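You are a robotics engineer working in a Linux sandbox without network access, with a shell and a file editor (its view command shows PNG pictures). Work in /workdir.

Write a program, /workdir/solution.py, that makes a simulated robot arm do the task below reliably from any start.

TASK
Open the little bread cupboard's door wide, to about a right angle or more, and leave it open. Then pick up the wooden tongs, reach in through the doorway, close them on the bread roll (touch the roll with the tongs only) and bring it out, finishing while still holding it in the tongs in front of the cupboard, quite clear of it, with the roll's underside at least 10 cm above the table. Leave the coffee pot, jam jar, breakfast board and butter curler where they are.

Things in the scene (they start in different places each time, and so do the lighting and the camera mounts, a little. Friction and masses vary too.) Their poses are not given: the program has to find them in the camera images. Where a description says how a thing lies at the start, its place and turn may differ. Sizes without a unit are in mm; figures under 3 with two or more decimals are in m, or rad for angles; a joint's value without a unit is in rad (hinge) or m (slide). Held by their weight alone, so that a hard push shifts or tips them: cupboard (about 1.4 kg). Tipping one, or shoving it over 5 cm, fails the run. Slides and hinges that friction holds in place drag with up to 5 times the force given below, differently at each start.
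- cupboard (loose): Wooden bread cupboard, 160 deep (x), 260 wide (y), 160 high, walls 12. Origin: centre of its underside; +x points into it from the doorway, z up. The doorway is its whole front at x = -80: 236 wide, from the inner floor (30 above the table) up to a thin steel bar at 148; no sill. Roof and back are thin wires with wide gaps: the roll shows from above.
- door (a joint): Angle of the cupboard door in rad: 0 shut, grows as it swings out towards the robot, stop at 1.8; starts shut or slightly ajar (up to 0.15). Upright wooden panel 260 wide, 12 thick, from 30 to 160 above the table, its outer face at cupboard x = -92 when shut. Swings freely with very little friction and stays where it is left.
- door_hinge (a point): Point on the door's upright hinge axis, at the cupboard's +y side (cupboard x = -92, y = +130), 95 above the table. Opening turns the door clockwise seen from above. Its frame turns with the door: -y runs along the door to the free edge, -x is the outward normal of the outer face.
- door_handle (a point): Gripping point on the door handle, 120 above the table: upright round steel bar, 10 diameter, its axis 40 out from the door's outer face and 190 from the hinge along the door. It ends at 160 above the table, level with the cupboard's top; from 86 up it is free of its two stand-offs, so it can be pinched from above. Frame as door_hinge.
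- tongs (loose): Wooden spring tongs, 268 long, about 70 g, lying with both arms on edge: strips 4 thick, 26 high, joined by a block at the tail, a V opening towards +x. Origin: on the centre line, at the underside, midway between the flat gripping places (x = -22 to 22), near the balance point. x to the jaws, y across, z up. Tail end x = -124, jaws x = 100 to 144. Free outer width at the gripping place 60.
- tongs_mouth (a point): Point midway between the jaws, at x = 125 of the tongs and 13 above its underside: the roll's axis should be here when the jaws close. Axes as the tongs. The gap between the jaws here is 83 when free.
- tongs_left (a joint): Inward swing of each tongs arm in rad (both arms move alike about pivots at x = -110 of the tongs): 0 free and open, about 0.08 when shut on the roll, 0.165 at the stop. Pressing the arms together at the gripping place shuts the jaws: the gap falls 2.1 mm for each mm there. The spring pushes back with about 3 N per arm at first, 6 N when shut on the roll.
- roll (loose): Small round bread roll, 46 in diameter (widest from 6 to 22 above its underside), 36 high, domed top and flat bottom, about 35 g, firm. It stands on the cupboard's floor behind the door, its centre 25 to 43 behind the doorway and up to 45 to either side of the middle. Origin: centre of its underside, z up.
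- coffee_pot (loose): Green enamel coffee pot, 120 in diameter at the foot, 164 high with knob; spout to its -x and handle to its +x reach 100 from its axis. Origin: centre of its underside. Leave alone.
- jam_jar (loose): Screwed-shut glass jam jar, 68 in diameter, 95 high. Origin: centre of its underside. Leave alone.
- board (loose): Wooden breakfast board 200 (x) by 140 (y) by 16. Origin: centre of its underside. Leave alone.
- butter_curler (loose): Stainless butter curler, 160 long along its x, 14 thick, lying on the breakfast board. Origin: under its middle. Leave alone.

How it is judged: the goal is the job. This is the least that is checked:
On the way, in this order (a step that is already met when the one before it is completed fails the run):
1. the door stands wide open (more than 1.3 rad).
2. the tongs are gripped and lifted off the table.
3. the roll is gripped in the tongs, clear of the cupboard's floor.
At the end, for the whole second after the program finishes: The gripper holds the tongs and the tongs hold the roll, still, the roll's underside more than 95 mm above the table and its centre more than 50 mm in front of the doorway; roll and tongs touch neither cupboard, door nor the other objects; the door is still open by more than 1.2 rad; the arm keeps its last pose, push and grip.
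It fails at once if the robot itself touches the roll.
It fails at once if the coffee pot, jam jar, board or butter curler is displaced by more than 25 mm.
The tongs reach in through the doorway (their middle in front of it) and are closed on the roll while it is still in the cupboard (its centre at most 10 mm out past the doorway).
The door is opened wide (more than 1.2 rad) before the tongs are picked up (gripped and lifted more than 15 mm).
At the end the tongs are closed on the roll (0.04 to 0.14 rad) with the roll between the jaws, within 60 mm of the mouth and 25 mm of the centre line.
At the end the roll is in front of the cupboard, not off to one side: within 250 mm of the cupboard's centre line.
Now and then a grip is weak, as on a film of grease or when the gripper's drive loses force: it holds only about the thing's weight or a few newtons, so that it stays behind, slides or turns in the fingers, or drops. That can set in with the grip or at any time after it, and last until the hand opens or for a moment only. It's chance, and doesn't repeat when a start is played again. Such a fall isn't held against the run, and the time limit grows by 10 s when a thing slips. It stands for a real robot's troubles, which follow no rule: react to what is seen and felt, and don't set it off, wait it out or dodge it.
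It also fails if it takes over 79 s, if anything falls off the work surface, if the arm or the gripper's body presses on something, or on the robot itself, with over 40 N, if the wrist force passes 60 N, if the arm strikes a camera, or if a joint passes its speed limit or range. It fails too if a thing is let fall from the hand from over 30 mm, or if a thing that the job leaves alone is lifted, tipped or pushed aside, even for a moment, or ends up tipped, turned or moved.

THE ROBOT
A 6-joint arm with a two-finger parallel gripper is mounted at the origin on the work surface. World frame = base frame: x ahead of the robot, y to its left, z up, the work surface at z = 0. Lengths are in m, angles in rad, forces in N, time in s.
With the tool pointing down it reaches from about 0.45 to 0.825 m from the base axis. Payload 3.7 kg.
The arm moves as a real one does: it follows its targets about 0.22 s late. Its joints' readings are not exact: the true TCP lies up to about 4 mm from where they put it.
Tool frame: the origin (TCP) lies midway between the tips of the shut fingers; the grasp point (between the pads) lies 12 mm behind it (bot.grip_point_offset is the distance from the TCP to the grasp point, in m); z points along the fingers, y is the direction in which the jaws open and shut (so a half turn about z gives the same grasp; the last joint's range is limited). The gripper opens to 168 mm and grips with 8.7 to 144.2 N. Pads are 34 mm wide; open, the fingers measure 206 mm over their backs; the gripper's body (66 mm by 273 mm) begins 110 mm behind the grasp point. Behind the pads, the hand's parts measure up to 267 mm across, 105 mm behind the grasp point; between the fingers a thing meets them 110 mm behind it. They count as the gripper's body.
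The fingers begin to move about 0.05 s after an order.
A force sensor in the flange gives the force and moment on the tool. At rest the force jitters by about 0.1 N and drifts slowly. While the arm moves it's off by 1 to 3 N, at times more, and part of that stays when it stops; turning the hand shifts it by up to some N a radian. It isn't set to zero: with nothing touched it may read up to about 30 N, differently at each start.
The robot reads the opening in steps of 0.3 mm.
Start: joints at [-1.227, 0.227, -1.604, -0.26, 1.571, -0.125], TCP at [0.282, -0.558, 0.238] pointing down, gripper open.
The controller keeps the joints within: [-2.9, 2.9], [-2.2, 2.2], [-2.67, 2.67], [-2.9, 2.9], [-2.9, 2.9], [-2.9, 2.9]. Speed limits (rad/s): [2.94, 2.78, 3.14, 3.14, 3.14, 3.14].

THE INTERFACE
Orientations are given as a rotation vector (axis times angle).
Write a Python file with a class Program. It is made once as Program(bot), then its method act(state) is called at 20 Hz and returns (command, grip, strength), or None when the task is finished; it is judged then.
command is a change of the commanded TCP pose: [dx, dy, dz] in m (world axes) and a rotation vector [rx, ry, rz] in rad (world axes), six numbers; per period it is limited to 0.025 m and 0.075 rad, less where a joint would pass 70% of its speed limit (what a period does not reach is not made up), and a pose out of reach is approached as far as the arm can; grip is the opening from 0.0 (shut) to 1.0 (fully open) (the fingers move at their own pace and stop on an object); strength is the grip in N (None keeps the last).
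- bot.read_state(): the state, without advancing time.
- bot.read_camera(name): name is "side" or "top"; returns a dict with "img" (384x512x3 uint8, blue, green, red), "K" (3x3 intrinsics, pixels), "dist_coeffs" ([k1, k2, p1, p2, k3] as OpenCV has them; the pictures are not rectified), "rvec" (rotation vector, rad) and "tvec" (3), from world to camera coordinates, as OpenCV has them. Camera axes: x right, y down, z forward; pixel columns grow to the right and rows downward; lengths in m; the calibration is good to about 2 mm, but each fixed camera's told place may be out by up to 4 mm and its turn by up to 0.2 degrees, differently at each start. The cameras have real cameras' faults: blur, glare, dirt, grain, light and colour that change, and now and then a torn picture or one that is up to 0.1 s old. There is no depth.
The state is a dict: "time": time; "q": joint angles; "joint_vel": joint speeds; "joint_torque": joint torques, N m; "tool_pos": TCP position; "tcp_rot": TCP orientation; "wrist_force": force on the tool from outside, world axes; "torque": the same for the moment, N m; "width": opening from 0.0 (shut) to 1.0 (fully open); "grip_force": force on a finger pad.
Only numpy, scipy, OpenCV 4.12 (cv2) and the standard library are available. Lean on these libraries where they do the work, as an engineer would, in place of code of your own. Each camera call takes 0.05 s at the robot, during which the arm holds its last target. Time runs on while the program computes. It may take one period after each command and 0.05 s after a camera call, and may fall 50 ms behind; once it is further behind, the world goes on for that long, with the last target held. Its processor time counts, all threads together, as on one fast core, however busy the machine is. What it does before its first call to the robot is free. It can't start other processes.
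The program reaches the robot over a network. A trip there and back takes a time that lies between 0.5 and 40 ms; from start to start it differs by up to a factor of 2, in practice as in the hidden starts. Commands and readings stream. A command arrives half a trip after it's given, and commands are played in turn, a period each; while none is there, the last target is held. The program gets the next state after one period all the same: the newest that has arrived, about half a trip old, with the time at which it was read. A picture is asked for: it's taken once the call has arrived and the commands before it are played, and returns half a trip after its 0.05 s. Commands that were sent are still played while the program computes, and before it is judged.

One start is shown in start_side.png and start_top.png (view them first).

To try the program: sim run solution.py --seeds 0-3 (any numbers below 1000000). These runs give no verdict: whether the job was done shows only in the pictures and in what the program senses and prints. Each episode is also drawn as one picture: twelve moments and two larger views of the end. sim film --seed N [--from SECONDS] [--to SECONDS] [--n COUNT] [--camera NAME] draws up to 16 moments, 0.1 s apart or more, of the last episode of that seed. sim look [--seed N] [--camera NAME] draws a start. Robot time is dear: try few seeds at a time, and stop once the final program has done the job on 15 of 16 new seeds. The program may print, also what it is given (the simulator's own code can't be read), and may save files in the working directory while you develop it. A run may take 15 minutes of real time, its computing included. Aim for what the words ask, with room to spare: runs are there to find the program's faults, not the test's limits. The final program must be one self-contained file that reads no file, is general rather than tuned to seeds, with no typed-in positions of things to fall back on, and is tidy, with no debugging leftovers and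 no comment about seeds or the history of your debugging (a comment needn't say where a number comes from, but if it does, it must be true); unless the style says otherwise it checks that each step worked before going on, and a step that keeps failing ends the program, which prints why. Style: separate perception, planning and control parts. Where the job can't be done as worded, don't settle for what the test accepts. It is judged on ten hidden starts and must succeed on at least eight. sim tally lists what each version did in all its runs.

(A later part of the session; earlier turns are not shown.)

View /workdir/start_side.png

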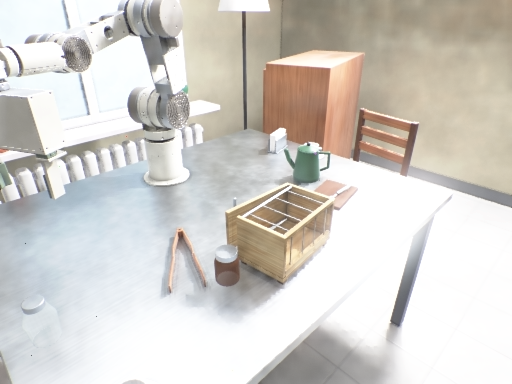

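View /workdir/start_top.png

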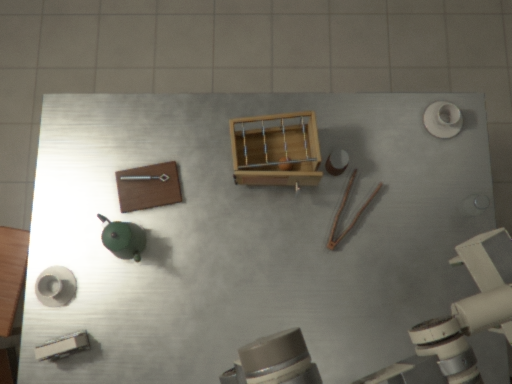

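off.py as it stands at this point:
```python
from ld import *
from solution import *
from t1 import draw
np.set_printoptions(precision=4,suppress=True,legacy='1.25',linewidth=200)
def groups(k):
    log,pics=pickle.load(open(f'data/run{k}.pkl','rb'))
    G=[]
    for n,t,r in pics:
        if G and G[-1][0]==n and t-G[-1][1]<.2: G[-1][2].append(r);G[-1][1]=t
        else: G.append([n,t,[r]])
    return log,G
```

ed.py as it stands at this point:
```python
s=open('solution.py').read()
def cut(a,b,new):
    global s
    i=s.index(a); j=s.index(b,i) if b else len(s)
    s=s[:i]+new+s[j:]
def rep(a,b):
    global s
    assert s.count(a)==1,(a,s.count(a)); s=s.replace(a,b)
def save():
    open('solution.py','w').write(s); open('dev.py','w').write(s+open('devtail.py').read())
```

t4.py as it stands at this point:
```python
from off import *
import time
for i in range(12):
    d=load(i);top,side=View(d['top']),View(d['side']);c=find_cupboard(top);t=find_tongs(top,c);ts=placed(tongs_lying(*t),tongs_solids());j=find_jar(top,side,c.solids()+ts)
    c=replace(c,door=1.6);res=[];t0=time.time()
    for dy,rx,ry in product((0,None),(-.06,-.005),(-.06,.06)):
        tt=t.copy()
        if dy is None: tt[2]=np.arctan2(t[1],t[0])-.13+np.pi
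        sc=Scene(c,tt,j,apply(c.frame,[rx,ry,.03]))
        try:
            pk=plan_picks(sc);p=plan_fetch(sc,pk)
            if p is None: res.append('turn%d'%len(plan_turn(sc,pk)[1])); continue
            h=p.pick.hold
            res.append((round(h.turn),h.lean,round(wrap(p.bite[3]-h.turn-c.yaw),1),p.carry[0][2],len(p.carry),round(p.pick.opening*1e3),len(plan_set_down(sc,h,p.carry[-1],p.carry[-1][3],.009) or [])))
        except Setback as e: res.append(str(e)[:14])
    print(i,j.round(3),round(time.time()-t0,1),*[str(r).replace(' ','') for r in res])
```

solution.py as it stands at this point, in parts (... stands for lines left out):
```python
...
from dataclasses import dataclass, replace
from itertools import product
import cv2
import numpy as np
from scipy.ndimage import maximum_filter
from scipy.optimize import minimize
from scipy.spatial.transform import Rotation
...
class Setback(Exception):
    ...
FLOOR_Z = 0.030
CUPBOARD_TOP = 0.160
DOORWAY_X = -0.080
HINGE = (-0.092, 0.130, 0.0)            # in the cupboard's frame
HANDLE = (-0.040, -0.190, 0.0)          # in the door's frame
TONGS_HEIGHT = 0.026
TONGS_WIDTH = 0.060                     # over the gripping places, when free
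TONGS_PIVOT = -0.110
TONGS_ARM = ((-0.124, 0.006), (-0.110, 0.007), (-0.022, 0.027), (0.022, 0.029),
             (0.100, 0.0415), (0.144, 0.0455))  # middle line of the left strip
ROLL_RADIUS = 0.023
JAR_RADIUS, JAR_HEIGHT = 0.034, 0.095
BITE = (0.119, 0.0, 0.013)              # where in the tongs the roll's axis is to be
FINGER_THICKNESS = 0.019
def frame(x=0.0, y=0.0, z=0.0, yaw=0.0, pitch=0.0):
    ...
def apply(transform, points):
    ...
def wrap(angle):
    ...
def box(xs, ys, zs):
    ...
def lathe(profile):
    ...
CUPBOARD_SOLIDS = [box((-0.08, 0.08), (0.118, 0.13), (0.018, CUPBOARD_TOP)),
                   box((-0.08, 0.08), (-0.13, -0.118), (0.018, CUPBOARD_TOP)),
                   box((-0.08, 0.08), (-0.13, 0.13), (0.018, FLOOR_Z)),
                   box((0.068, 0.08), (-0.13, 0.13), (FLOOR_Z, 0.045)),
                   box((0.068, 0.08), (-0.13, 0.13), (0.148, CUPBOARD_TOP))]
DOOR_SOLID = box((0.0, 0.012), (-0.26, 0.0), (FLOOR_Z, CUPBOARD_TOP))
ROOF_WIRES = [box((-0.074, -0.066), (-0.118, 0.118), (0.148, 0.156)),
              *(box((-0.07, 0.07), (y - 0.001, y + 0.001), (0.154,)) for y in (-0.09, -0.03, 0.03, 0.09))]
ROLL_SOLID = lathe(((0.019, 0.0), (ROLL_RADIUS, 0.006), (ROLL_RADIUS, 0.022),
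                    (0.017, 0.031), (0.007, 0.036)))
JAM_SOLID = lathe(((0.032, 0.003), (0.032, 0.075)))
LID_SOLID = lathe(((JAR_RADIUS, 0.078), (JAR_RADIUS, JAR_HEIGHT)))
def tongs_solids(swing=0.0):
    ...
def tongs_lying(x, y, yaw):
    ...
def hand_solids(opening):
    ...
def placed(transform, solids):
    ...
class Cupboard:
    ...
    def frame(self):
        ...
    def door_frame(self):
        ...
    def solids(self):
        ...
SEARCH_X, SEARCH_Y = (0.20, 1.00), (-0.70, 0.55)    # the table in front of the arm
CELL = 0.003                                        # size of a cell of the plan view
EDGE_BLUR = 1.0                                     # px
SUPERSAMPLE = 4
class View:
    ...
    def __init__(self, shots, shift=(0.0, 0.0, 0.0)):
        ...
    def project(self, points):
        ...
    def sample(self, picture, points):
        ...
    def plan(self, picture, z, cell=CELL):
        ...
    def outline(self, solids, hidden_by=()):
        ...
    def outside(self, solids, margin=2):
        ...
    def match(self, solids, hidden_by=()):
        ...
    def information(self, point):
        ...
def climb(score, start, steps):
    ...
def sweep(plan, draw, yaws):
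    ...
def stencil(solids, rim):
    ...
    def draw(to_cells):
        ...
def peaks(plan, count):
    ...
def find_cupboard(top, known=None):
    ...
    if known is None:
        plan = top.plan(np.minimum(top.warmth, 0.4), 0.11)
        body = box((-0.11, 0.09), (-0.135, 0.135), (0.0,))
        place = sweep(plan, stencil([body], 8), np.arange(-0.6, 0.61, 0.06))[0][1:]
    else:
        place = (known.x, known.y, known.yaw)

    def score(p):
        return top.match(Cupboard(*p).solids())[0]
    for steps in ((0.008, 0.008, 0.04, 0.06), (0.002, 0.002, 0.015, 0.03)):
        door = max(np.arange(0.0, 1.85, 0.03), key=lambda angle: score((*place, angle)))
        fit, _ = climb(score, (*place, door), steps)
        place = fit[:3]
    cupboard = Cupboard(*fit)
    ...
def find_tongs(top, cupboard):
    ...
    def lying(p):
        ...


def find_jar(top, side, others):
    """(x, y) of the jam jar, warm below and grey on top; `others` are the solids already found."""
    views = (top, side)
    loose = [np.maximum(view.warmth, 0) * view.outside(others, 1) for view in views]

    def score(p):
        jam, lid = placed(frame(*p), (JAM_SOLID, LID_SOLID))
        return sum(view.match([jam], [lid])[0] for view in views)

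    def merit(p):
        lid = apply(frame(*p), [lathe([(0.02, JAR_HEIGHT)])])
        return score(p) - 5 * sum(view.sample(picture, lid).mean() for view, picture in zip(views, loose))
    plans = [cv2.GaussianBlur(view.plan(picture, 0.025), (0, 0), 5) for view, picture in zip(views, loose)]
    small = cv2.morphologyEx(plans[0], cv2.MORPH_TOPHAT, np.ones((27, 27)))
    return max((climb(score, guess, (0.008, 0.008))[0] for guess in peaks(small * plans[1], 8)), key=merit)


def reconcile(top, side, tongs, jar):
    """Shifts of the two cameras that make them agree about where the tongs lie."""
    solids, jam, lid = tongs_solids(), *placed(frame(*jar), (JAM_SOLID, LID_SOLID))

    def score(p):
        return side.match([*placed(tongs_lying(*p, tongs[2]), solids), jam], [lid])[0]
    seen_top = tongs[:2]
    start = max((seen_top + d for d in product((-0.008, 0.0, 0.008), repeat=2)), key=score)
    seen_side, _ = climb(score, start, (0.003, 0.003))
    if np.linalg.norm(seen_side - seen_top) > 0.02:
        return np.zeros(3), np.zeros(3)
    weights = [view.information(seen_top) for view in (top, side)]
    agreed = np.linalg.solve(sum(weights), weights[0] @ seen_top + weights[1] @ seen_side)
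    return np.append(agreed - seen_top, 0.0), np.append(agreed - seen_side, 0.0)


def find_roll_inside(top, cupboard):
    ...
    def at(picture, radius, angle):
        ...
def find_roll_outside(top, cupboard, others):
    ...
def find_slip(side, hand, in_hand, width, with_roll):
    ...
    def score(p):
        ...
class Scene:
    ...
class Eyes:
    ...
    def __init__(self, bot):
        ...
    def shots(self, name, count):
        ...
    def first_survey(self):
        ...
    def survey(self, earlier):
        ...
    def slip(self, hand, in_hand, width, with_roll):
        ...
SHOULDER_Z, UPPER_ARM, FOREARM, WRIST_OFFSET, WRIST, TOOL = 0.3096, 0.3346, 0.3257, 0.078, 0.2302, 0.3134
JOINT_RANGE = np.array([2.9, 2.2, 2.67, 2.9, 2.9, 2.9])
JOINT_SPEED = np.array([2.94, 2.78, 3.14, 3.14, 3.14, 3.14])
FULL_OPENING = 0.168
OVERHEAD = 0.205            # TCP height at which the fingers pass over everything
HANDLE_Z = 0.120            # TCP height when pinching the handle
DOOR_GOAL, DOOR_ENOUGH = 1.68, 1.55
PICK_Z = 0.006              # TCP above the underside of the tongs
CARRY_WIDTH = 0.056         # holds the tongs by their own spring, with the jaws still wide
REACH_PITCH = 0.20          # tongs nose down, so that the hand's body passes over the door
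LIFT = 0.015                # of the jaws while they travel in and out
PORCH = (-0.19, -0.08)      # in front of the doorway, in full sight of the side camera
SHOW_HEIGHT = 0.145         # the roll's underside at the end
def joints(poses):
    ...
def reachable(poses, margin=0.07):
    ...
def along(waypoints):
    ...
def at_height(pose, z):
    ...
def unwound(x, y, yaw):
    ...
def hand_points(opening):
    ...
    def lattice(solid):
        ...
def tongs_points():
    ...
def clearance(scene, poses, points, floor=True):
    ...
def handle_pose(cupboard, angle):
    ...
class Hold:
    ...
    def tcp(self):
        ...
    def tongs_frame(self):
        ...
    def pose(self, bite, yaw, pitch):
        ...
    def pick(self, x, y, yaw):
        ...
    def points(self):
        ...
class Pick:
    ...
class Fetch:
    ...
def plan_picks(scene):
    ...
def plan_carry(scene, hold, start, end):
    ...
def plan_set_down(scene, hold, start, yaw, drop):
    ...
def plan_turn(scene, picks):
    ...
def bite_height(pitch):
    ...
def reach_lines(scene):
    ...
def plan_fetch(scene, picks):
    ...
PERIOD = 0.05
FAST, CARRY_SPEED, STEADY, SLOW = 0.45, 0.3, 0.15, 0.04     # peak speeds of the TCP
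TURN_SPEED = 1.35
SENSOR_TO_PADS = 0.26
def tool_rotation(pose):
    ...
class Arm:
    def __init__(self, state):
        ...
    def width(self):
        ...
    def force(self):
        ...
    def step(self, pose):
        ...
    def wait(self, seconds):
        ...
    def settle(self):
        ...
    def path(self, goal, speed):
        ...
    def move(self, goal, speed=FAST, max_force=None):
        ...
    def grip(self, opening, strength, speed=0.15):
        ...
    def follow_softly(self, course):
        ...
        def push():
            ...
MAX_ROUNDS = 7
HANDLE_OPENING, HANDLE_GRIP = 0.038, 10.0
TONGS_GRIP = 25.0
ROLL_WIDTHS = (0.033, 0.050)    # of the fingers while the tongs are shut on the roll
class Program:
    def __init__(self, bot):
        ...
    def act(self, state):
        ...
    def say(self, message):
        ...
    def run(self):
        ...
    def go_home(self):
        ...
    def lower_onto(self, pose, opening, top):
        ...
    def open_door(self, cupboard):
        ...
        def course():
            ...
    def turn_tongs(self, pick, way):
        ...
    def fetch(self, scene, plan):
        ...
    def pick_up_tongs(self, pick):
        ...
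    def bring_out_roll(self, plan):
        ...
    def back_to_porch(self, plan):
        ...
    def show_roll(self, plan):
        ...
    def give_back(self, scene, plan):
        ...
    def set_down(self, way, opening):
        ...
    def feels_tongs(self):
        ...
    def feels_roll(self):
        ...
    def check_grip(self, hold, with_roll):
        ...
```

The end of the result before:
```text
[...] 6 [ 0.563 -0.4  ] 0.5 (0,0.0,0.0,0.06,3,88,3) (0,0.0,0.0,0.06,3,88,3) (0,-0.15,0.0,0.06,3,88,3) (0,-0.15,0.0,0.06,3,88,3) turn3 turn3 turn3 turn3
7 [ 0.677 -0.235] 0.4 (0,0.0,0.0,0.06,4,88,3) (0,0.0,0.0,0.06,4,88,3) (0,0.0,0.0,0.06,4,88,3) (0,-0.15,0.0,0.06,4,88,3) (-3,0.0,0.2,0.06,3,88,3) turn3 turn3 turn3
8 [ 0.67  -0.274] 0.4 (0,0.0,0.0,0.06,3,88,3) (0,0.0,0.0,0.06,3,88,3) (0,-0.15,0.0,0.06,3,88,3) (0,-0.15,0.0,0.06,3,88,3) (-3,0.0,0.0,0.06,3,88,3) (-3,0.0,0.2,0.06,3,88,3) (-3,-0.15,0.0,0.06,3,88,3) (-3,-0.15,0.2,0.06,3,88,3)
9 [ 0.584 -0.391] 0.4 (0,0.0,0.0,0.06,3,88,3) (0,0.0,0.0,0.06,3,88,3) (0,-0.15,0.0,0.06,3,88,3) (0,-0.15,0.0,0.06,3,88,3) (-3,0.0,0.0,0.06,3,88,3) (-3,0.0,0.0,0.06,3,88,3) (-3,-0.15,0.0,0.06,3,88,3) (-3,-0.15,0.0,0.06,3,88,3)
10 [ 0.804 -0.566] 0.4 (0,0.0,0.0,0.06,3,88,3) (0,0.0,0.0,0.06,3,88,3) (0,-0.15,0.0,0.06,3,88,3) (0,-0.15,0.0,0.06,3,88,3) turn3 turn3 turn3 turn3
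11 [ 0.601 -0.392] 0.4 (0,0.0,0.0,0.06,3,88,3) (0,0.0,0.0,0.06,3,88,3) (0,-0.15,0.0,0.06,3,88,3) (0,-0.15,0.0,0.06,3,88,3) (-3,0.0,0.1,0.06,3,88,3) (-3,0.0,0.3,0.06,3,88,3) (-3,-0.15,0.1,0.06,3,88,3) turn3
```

```bash
cd /workdir; python3 - <<'E'
from off import *
out=[]
for i in (5,10,6):
    d=load(i);top,side=View(d['top']),View(d['side'])
    for v,w in ((top,np.s_[140:260,290:430]),(side,np.s_[200:320,110:250])):
        g=lambda a:cv2.resize(cv2.cvtColor(a[w].clip(0,255).astype('u1'),cv2.COLOR_GRAY2BGR),None,fx=2,fy=2)
        rg=v.log[...,2]-v.log[...,1]
        out+=[draw(v,[],w,2),g(v.warmth*500+40),g((rg-np.median(rg[w]))*700+40)]
    c=find_cupboard(top);t=find_tongs(top,c);others=c.solids()+placed(tongs_lying(*t),tongs_solids());views=(top,side)
    loose = [np.maximum(view.warmth, 0) * view.outside(others, 1) for view in views]
    plans = [cv2.GaussianBlur(view.plan(picture, 0.025), (0, 0), 5) for view, picture in zip(views, loose)]
    small = cv2.morphologyEx(plans[0], cv2.MORPH_TOPHAT, np.ones((27, 27)))
    def m(p): 
        jam, lid = placed(frame(*p), (JAM_SOLID, LID_SOLID)); return [view.match([jam], [lid])[0] for view in views]
    for p in peaks(small*plans[1],8):
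        q=climb(lambda p:sum(m(p)),p,(.008,.008))[0];print(i,p,q,np.array(m(q)))
cv2.imwrite('m.png',grid(out,6))
E
```

View /workdir/m.png

```text
5 [ 0.566 -0.379] [ 0.5694 -0.3737] [-0.0465  0.1679]
5 [0.575 0.392] [0.5832 0.3865] [0.2714 0.1205]
5 [0.518 0.395] [0.5333 0.3898] [0.43   0.1495]
5 [0.845 0.047] [0.8249 0.0531] [0.2545 0.074 ]
5 [ 0.695 -0.13 ] [ 0.6974 -0.1368] [0.0768 0.0683]
5 [ 0.764 -0.148] [ 0.7817 -0.1438] [ 0.0496 -0.0188]
5 [ 0.998 -0.343] [ 0.976  -0.3354] [0.0807 0.0391]
5 [ 0.833 -0.082] [ 0.8162 -0.0707] [ 0.3213 -0.0435]
10 [0.671 0.419] [0.6656 0.3949] [0.4445 0.0673]
10 [0.596 0.428] [0.6018 0.4174] [0.3547 0.0426]
10 [ 0.575 -0.232] [ 0.5662 -0.2261] [0.0006 0.0484]
10 [ 0.695 -0.097] [ 0.7165 -0.1   ] [ 0.0002 -0.0399]
10 [ 0.998 -0.256] [ 1.0077 -0.2496] [0.0169 0.0048]
10 [ 0.998 -0.073] [ 1.0068 -0.0818] [0.0156 0.0063]
10 [ 0.809 -0.571] [ 0.8038 -0.566 ] [0.0385 0.0846]
10 [ 0.896 -0.592] [ 0.8959 -0.6161] [0.0713 0.    ]
6 [ 0.551 -0.385] [ 0.5634 -0.4002] [0.623 1.275]
6 [0.704 0.431] [0.6983 0.4434] [0.3258 0.2048]
6 [0.65  0.497] [0.6683 0.517 ] [ 0.6438 -0.0103]
6 [0.998 0.263] [1.017  0.2632] [0.0654 0.2308]
6 [0.998 0.29 ] [1.0088 0.2976] [0.0795 0.1975]
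6 [ 0.998 -0.382] [ 1.0047 -0.3839] [0.0791 0.0078]
6 [ 0.866 -0.601] [ 0.8722 -0.6253] [0.1393 0.    ]
6 [0.998 0.029] [1.0005 0.0401] [0.014  0.0616]
```

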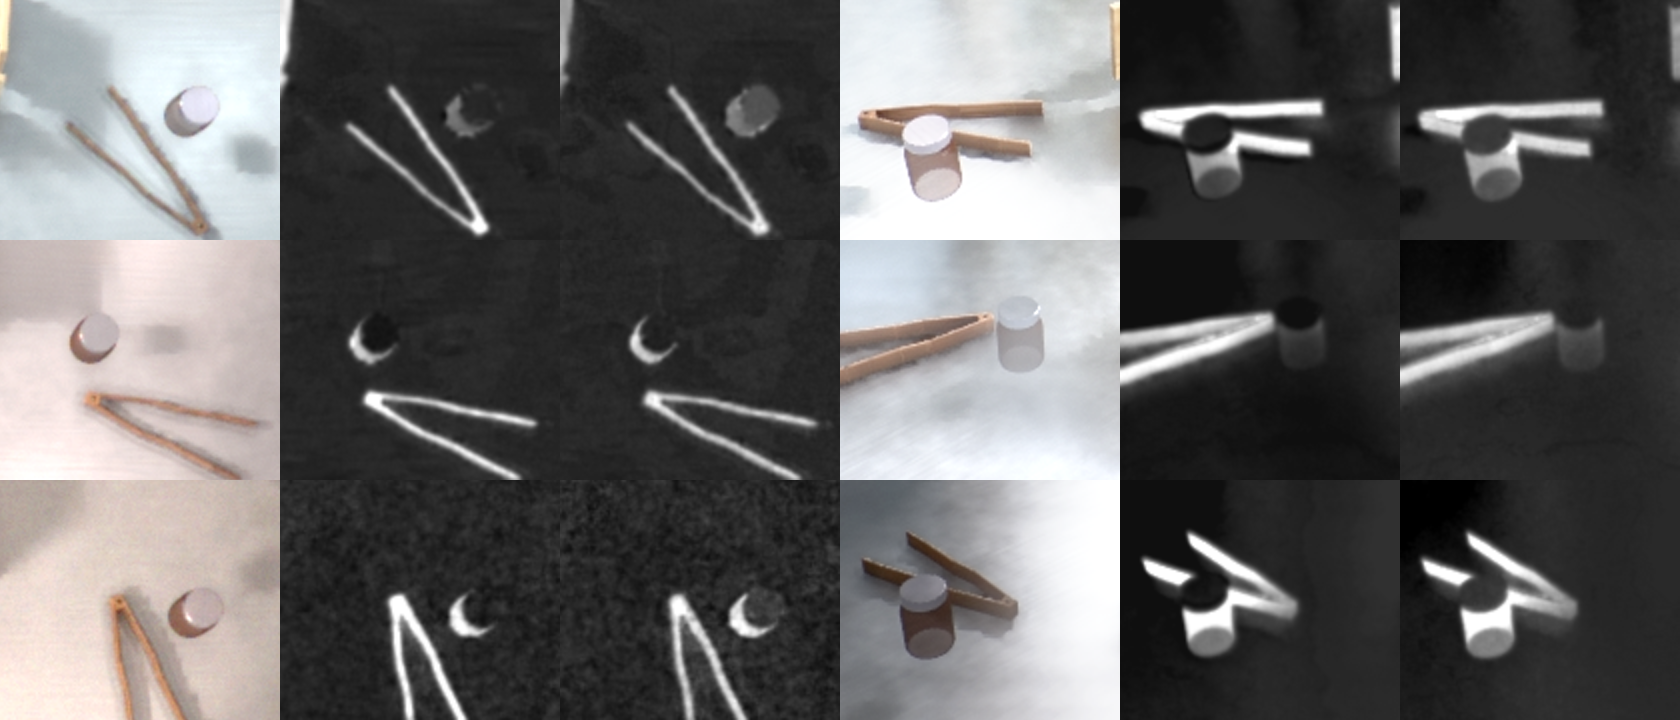

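```bash
cd /workdir; python3 - <<'E'
from ed import *
cut('    def score(p):\n        jam, lid = placed(frame(*p)','def reconcile','''    def matches(p):
        jam, lid = placed(frame(*p), (JAM_SOLID, LID_SOLID))
        return np.array([view.match([jam], [lid])[0] for view in views])

    def fit(face):
        away = (face - top.centre[:2]) / np.linalg.norm(face - top.centre[:2])
        starts = (face + 0.02 * away + d for d in product((-0.012, 0.0, 0.012), repeat=2))
        return climb(lambda p: matches(p).sum(), max(starts, key=lambda p: matches(p).sum()), (0.005, 0.005))[0]

    def merit(p):
        lid = apply(frame(*p), [lathe([(0.02, JAR_HEIGHT)])])
        return np.sqrt(np.maximum(matches(p), 0).prod()) - 2 * top.sample(loose[0], lid).mean()
    plans = [cv2.GaussianBlur(view.plan(picture, 0.025), (0, 0), 5) for view, picture in zip(views, loose)]
    small = cv2.morphologyEx(plans[0], cv2.MORPH_TOPHAT, np.ones((27, 27)))
    return max(map(fit, peaks(small * (plans[1] + 0.1), 8)), key=merit)


''')
save()
E
python3 t4.py | cut -c1-110; sim run dev.py --seeds 4-7
```

```text
0 [ 0.65  -0.282] 0.4 (0,0.0,0.0,0.06,3,88,3) (0,0.0,0.0,0.06,3,88,3) (0,-0.15,0.0,0.06,3,88,3) (0,-0.15,0.0,0
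1 [ 0.658 -0.274] 0.4 (0,0.0,0.0,0.06,3,88,3) (0,0.0,0.0,0.06,3,88,3) (0,0.0,0.0,0.06,3,88,3) (0,-0.15,0.0,0.0
2 [ 0.715 -0.207] 0.3 (0,0.0,0.0,0.06,3,88,3) (0,0.0,0.0,0.06,3,88,3) (0,0.0,0.0,0.06,3,88,3) (0,-0.15,0.0,0.0
3 [ 0.656 -0.283] 0.4 (0,0.0,0.0,0.06,3,88,3) (0,0.0,0.0,0.06,3,88,3) (0,-0.15,0.0,0.06,3,88,3) (0,-0.15,0.0,0
4 [ 0.712 -0.286] 0.4 (0,0.0,0.0,0.06,4,88,3) (0,0.0,0.0,0.06,4,88,3) (0,0.0,0.0,0.06,4,88,3) (0,-0.15,0.0,0.0
5 [ 0.572 -0.397] 0.4 (0,0.0,0.0,0.06,3,84,3) (0,0.0,0.0,0.06,3,84,3) (0,-0.15,0.0,0.06,3,84,3) (0,-0.15,0.0,0
6 [ 0.564 -0.4  ] 0.5 (0,0.0,0.0,0.06,3,88,3) (0,0.0,0.0,0.06,3,88,3) (0,-0.15,0.0,0.06,3,88,3) (0,-0.15,0.0,0
7 [ 0.677 -0.235] 0.4 (0,0.0,0.0,0.06,4,88,3) (0,0.0,0.0,0.06,4,88,3) (0,0.0,0.0,0.06,4,88,3) (0,-0.15,0.0,0.0
8 [ 0.669 -0.274] 0.4 (0,0.0,0.0,0.06,3,88,3) (0,0.0,0.0,0.06,3,88,3) (0,-0.15,0.0,0.06,3,88,3) (0,-0.15,0.0,0
9 [ 0.584 -0.391] 0.4 (0,0.0,0.0,0.06,3,88,3) (0,0.0,0.0,0.06,3,88,3) (0,-0.15,0.0,0.06,3,88,3) (0,-0.15,0.0,0
10 [ 0.594 -0.252] 0.4 (0,0.0,0.0,0.06,4,88,3) (0,0.0,0.0,0.06,4,88,3) (0,-0.15,0.0,0.06,4,88,3) (0,-0.15,0.0,
11 [ 0.601 -0.392] 0.4 (0,0.0,0.0,0.06,3,88,3) (0,0.0,0.0,0.06,3,88,3) (0,-0.15,0.0,0.06,3,88,3) (0,-0.15,0.0,
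seed 4: ran (38.7 s, 1.48 s of it while the program computed)
  peaks (forces smoothed over 0.04 s; joint_speed as a share of its limit): {'wrist_N': 6.12, 'joint_speed': 0.51}
  printed:
        first_survey cup [ 0.7255 -0.0305 -0.1473  0.0468] tongs [ 0.5788 -0.329   1.3164] jar [ 0.7123 -0.2857] roll None
        survey cup [ 0.7231 -0.0317 -0.1458  1.6668] tongs [ 0.5787 -0.3297  1.3151] jar [ 0.7123 -0.2857] roll [-0.021  0.06   0.03 ]
        plan_fetch Hold(turn=0.0, lean=0.0) open 0.088 h 0.06 n 4 bite [ 0.5943  0.0478  0.0685 -0.1458  0.2   ] q6 [-1.9504  0.0842]
        slip [ 0.0016 -0.007  -0.0027] w 0.0561
        slip [-0.0057 -0.0037  0.0172] w 0.0423
        slip [-0.0097 -0.009  -0.0003] w 0.0423
     37.4 s: done: the roll is held in the tongs in front of the open cupboard
    saved 5
seed 5: ran (35.79 s, 1.51 s of it while the program computed)
  peaks (forces smoothed over 0.04 s; joint_speed as a share of its limit): {'wrist_N': 6.97, 'joint_speed': 0.45}
  printed:
        first_survey cup [ 0.7327  0.0205 -0.0769  0.1396] tongs [ 0.4825 -0.3345  0.7024] jar [ 0.5717 -0.3962] roll None
        survey cup [ 0.7363  0.0159 -0.1286  1.599 ] tongs [ 0.4826 -0.3344  0.7031] jar [ 0.5717 -0.3962] roll [-0.054 -0.009  0.03 ]
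        plan_fetch Hold(turn=0.0, lean=0.0) open 0.084 h 0.06 n 3 bite [ 0.5645  0.0291  0.0685 -0.1286  0.2   ] q6 [-1.4423  0.0367]
        slip [-0.0039 -0.0036 -0.0037] w 0.0561
        slip [-0.002  -0.     -0.0002] w 0.0423
        slip [-0.0069 -0.0041  0.0186] w 0.0423
     34.5 s: done: the roll is held in the tongs in front of the open cupboard
    saved 4
seed 6: stopped at 79.00 s: out of time (79.0 s, 3.21 s of it while the program computed)
  peaks (forces smoothed over 0.04 s; joint_speed as a share of its limit): {'wrist_N': 7.59, 'joint_speed': 0.54}
  printed:
        first_survey cup [ 0.6899  0.0782 -0.0402  0.0134] tongs [ 0.4773 -0.3189 -2.8567] jar [ 0.5641 -0.4001] roll None
        survey cup [ 0.6885  0.0784 -0.0311  1.7118] tongs [ 0.4777 -0.3189 -2.8562] jar [ 0.5641 -0.4001] roll [-0.009 -0.047  0.03 ]
        plan_fetch Hold(turn=0.0, lean=0.0) open 0.088 h 0.06 n 3 bite [ 0.5601  0.0353  0.0685 -0.0311  0.2   ] q6 [ 2.1313 -0.0399]
        slip [ 0.0136  0.005  -0.1414] w 0.0561
     31.3 s: setback: the tongs have slipped in the fingers
        survey cup [ 0.6887  0.0783 -0.0324  1.709 ] tongs [ 0.4779 -0.3199 -2.8542] jar [ 0.5641 -0.4001] roll [-0.009 -0.047  0.03 ]
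        plan_fetch Hold(turn=0.0, lean=0.0) open 0.088 h 0.06 n 3 bite [ 0.5602  0.0355  0.0685 -0.0324  0.2   ] q6 [ 2.1282 -0.0386]
        slip [ 0.0139  0.005  -0.1495] w 0.0561
     50.2 s: setback: the tongs have slipped in the fingers
        survey cup [ 0.6887  0.0784 -0.0317  1.7105] tongs [ 0.4774 -0.3211 -2.85  ] jar [ 0.5641 -0.4001] roll [-0.009 -0.047  0.03 ]
        plan_fetch Hold(turn=0.0, lean=0.0) open 0.088 h 0.06 n 3 bite [ 0.5602  0.0354  0.0685 -0.0317  0.2   ] q6 [ 2.122  -0.0393]
        slip [ 0.015   0.0043 -0.1534] w 0.0561
     69.2 s: setback: the tongs have slipped in the fingers
        survey cup [ 0.6886  0.0783 -0.0322  1.711 ] tongs [ 0.4782 -0.3219 -2.85  ] jar [ 0.5641 -0.4001] roll [-0.009 -0.048  0.03 ]
        plan_fetch Hold(turn=0.0, lean=0.0) open 0.088 h 0.06 n 3 bite [ 0.5601  0.0344  0.0685 -0.0322  0.2   ] q6 [ 2.1218 -0.0404]
seed 7: ran (50.52 s, 4.4 s of it while the program computed)
  peaks (forces smoothed over 0.04 s; joint_speed as a share of its limit): {'wrist_N': 6.4, 'joint_speed': 0.47}
  printed:
        first_survey cup [ 0.7109 -0.0107 -0.0878  0.0985] tongs [ 0.5399 -0.3183  1.5929] jar [ 0.6773 -0.2357] roll None
        survey cup [ 0.7099 -0.0118 -0.0927  1.6551] tongs [ 0.5399 -0.3185  1.5936] jar [ 0.6773 -0.2357] roll [-0.031  0.075  0.03 ]
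        plan_fetch None
        survey cup [ 0.7097 -0.0121 -0.0943  1.6557] tongs [ 0.5105 -0.3479  0.6037] jar [ 0.6773 -0.2357] roll [-0.031  0.074  0.03 ]
        plan_fetch None
        survey cup [ 0.7098 -0.0121 -0.0942  1.6564] tongs [ 0.5089 -0.3502 -0.4016] jar [ 0.6773 -0.2357] roll [-0.031  0.074  0.03 ]
        plan_fetch None
     45.3 s: setback: there is no clear way to the roll
        survey cup [ 0.7098 -0.0119 -0.0937  1.656 ] tongs [ 0.5097 -0.3505 -0.4015] jar [ 0.6773 -0.2357] roll [-0.031  0.074  0.03 ]
        plan_fetch None
     45.3 s: setback: there is no clear way to the roll
        survey cup [ 0.7097 -0.012  -0.0936  1.6548] tongs [ 0.5089 -0.3502 -0.402 ] jar [ 0.6773 -0.2357] roll [-0.031  0.074  0.03 ]
        plan_fetch None
     45.3 s: setback: there is no clear way to the roll
        survey cup [ 0.7097 -0.0119 -0.0941  1.6555] tongs [ 0.5095 -0.3504 -0.4029] jar [ 0.6773 -0.2357] roll [-0.031  0.075  0.03 ]
        plan_fetch None
     45.3 s: setback: there is no clear way to the roll
     45.3 s: giving up: there is no clear way to the roll
    saved 6
seed 4 drawn, picture: /workdir/pics/film_21_4.png
seed 5 drawn, picture: /workdir/pics/film_21_5.png
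seed 6 drawn, picture: /workdir/pics/film_21_6.png
seed 7 drawn, picture: /workdir/pics/film_21_7.png
4 run
```

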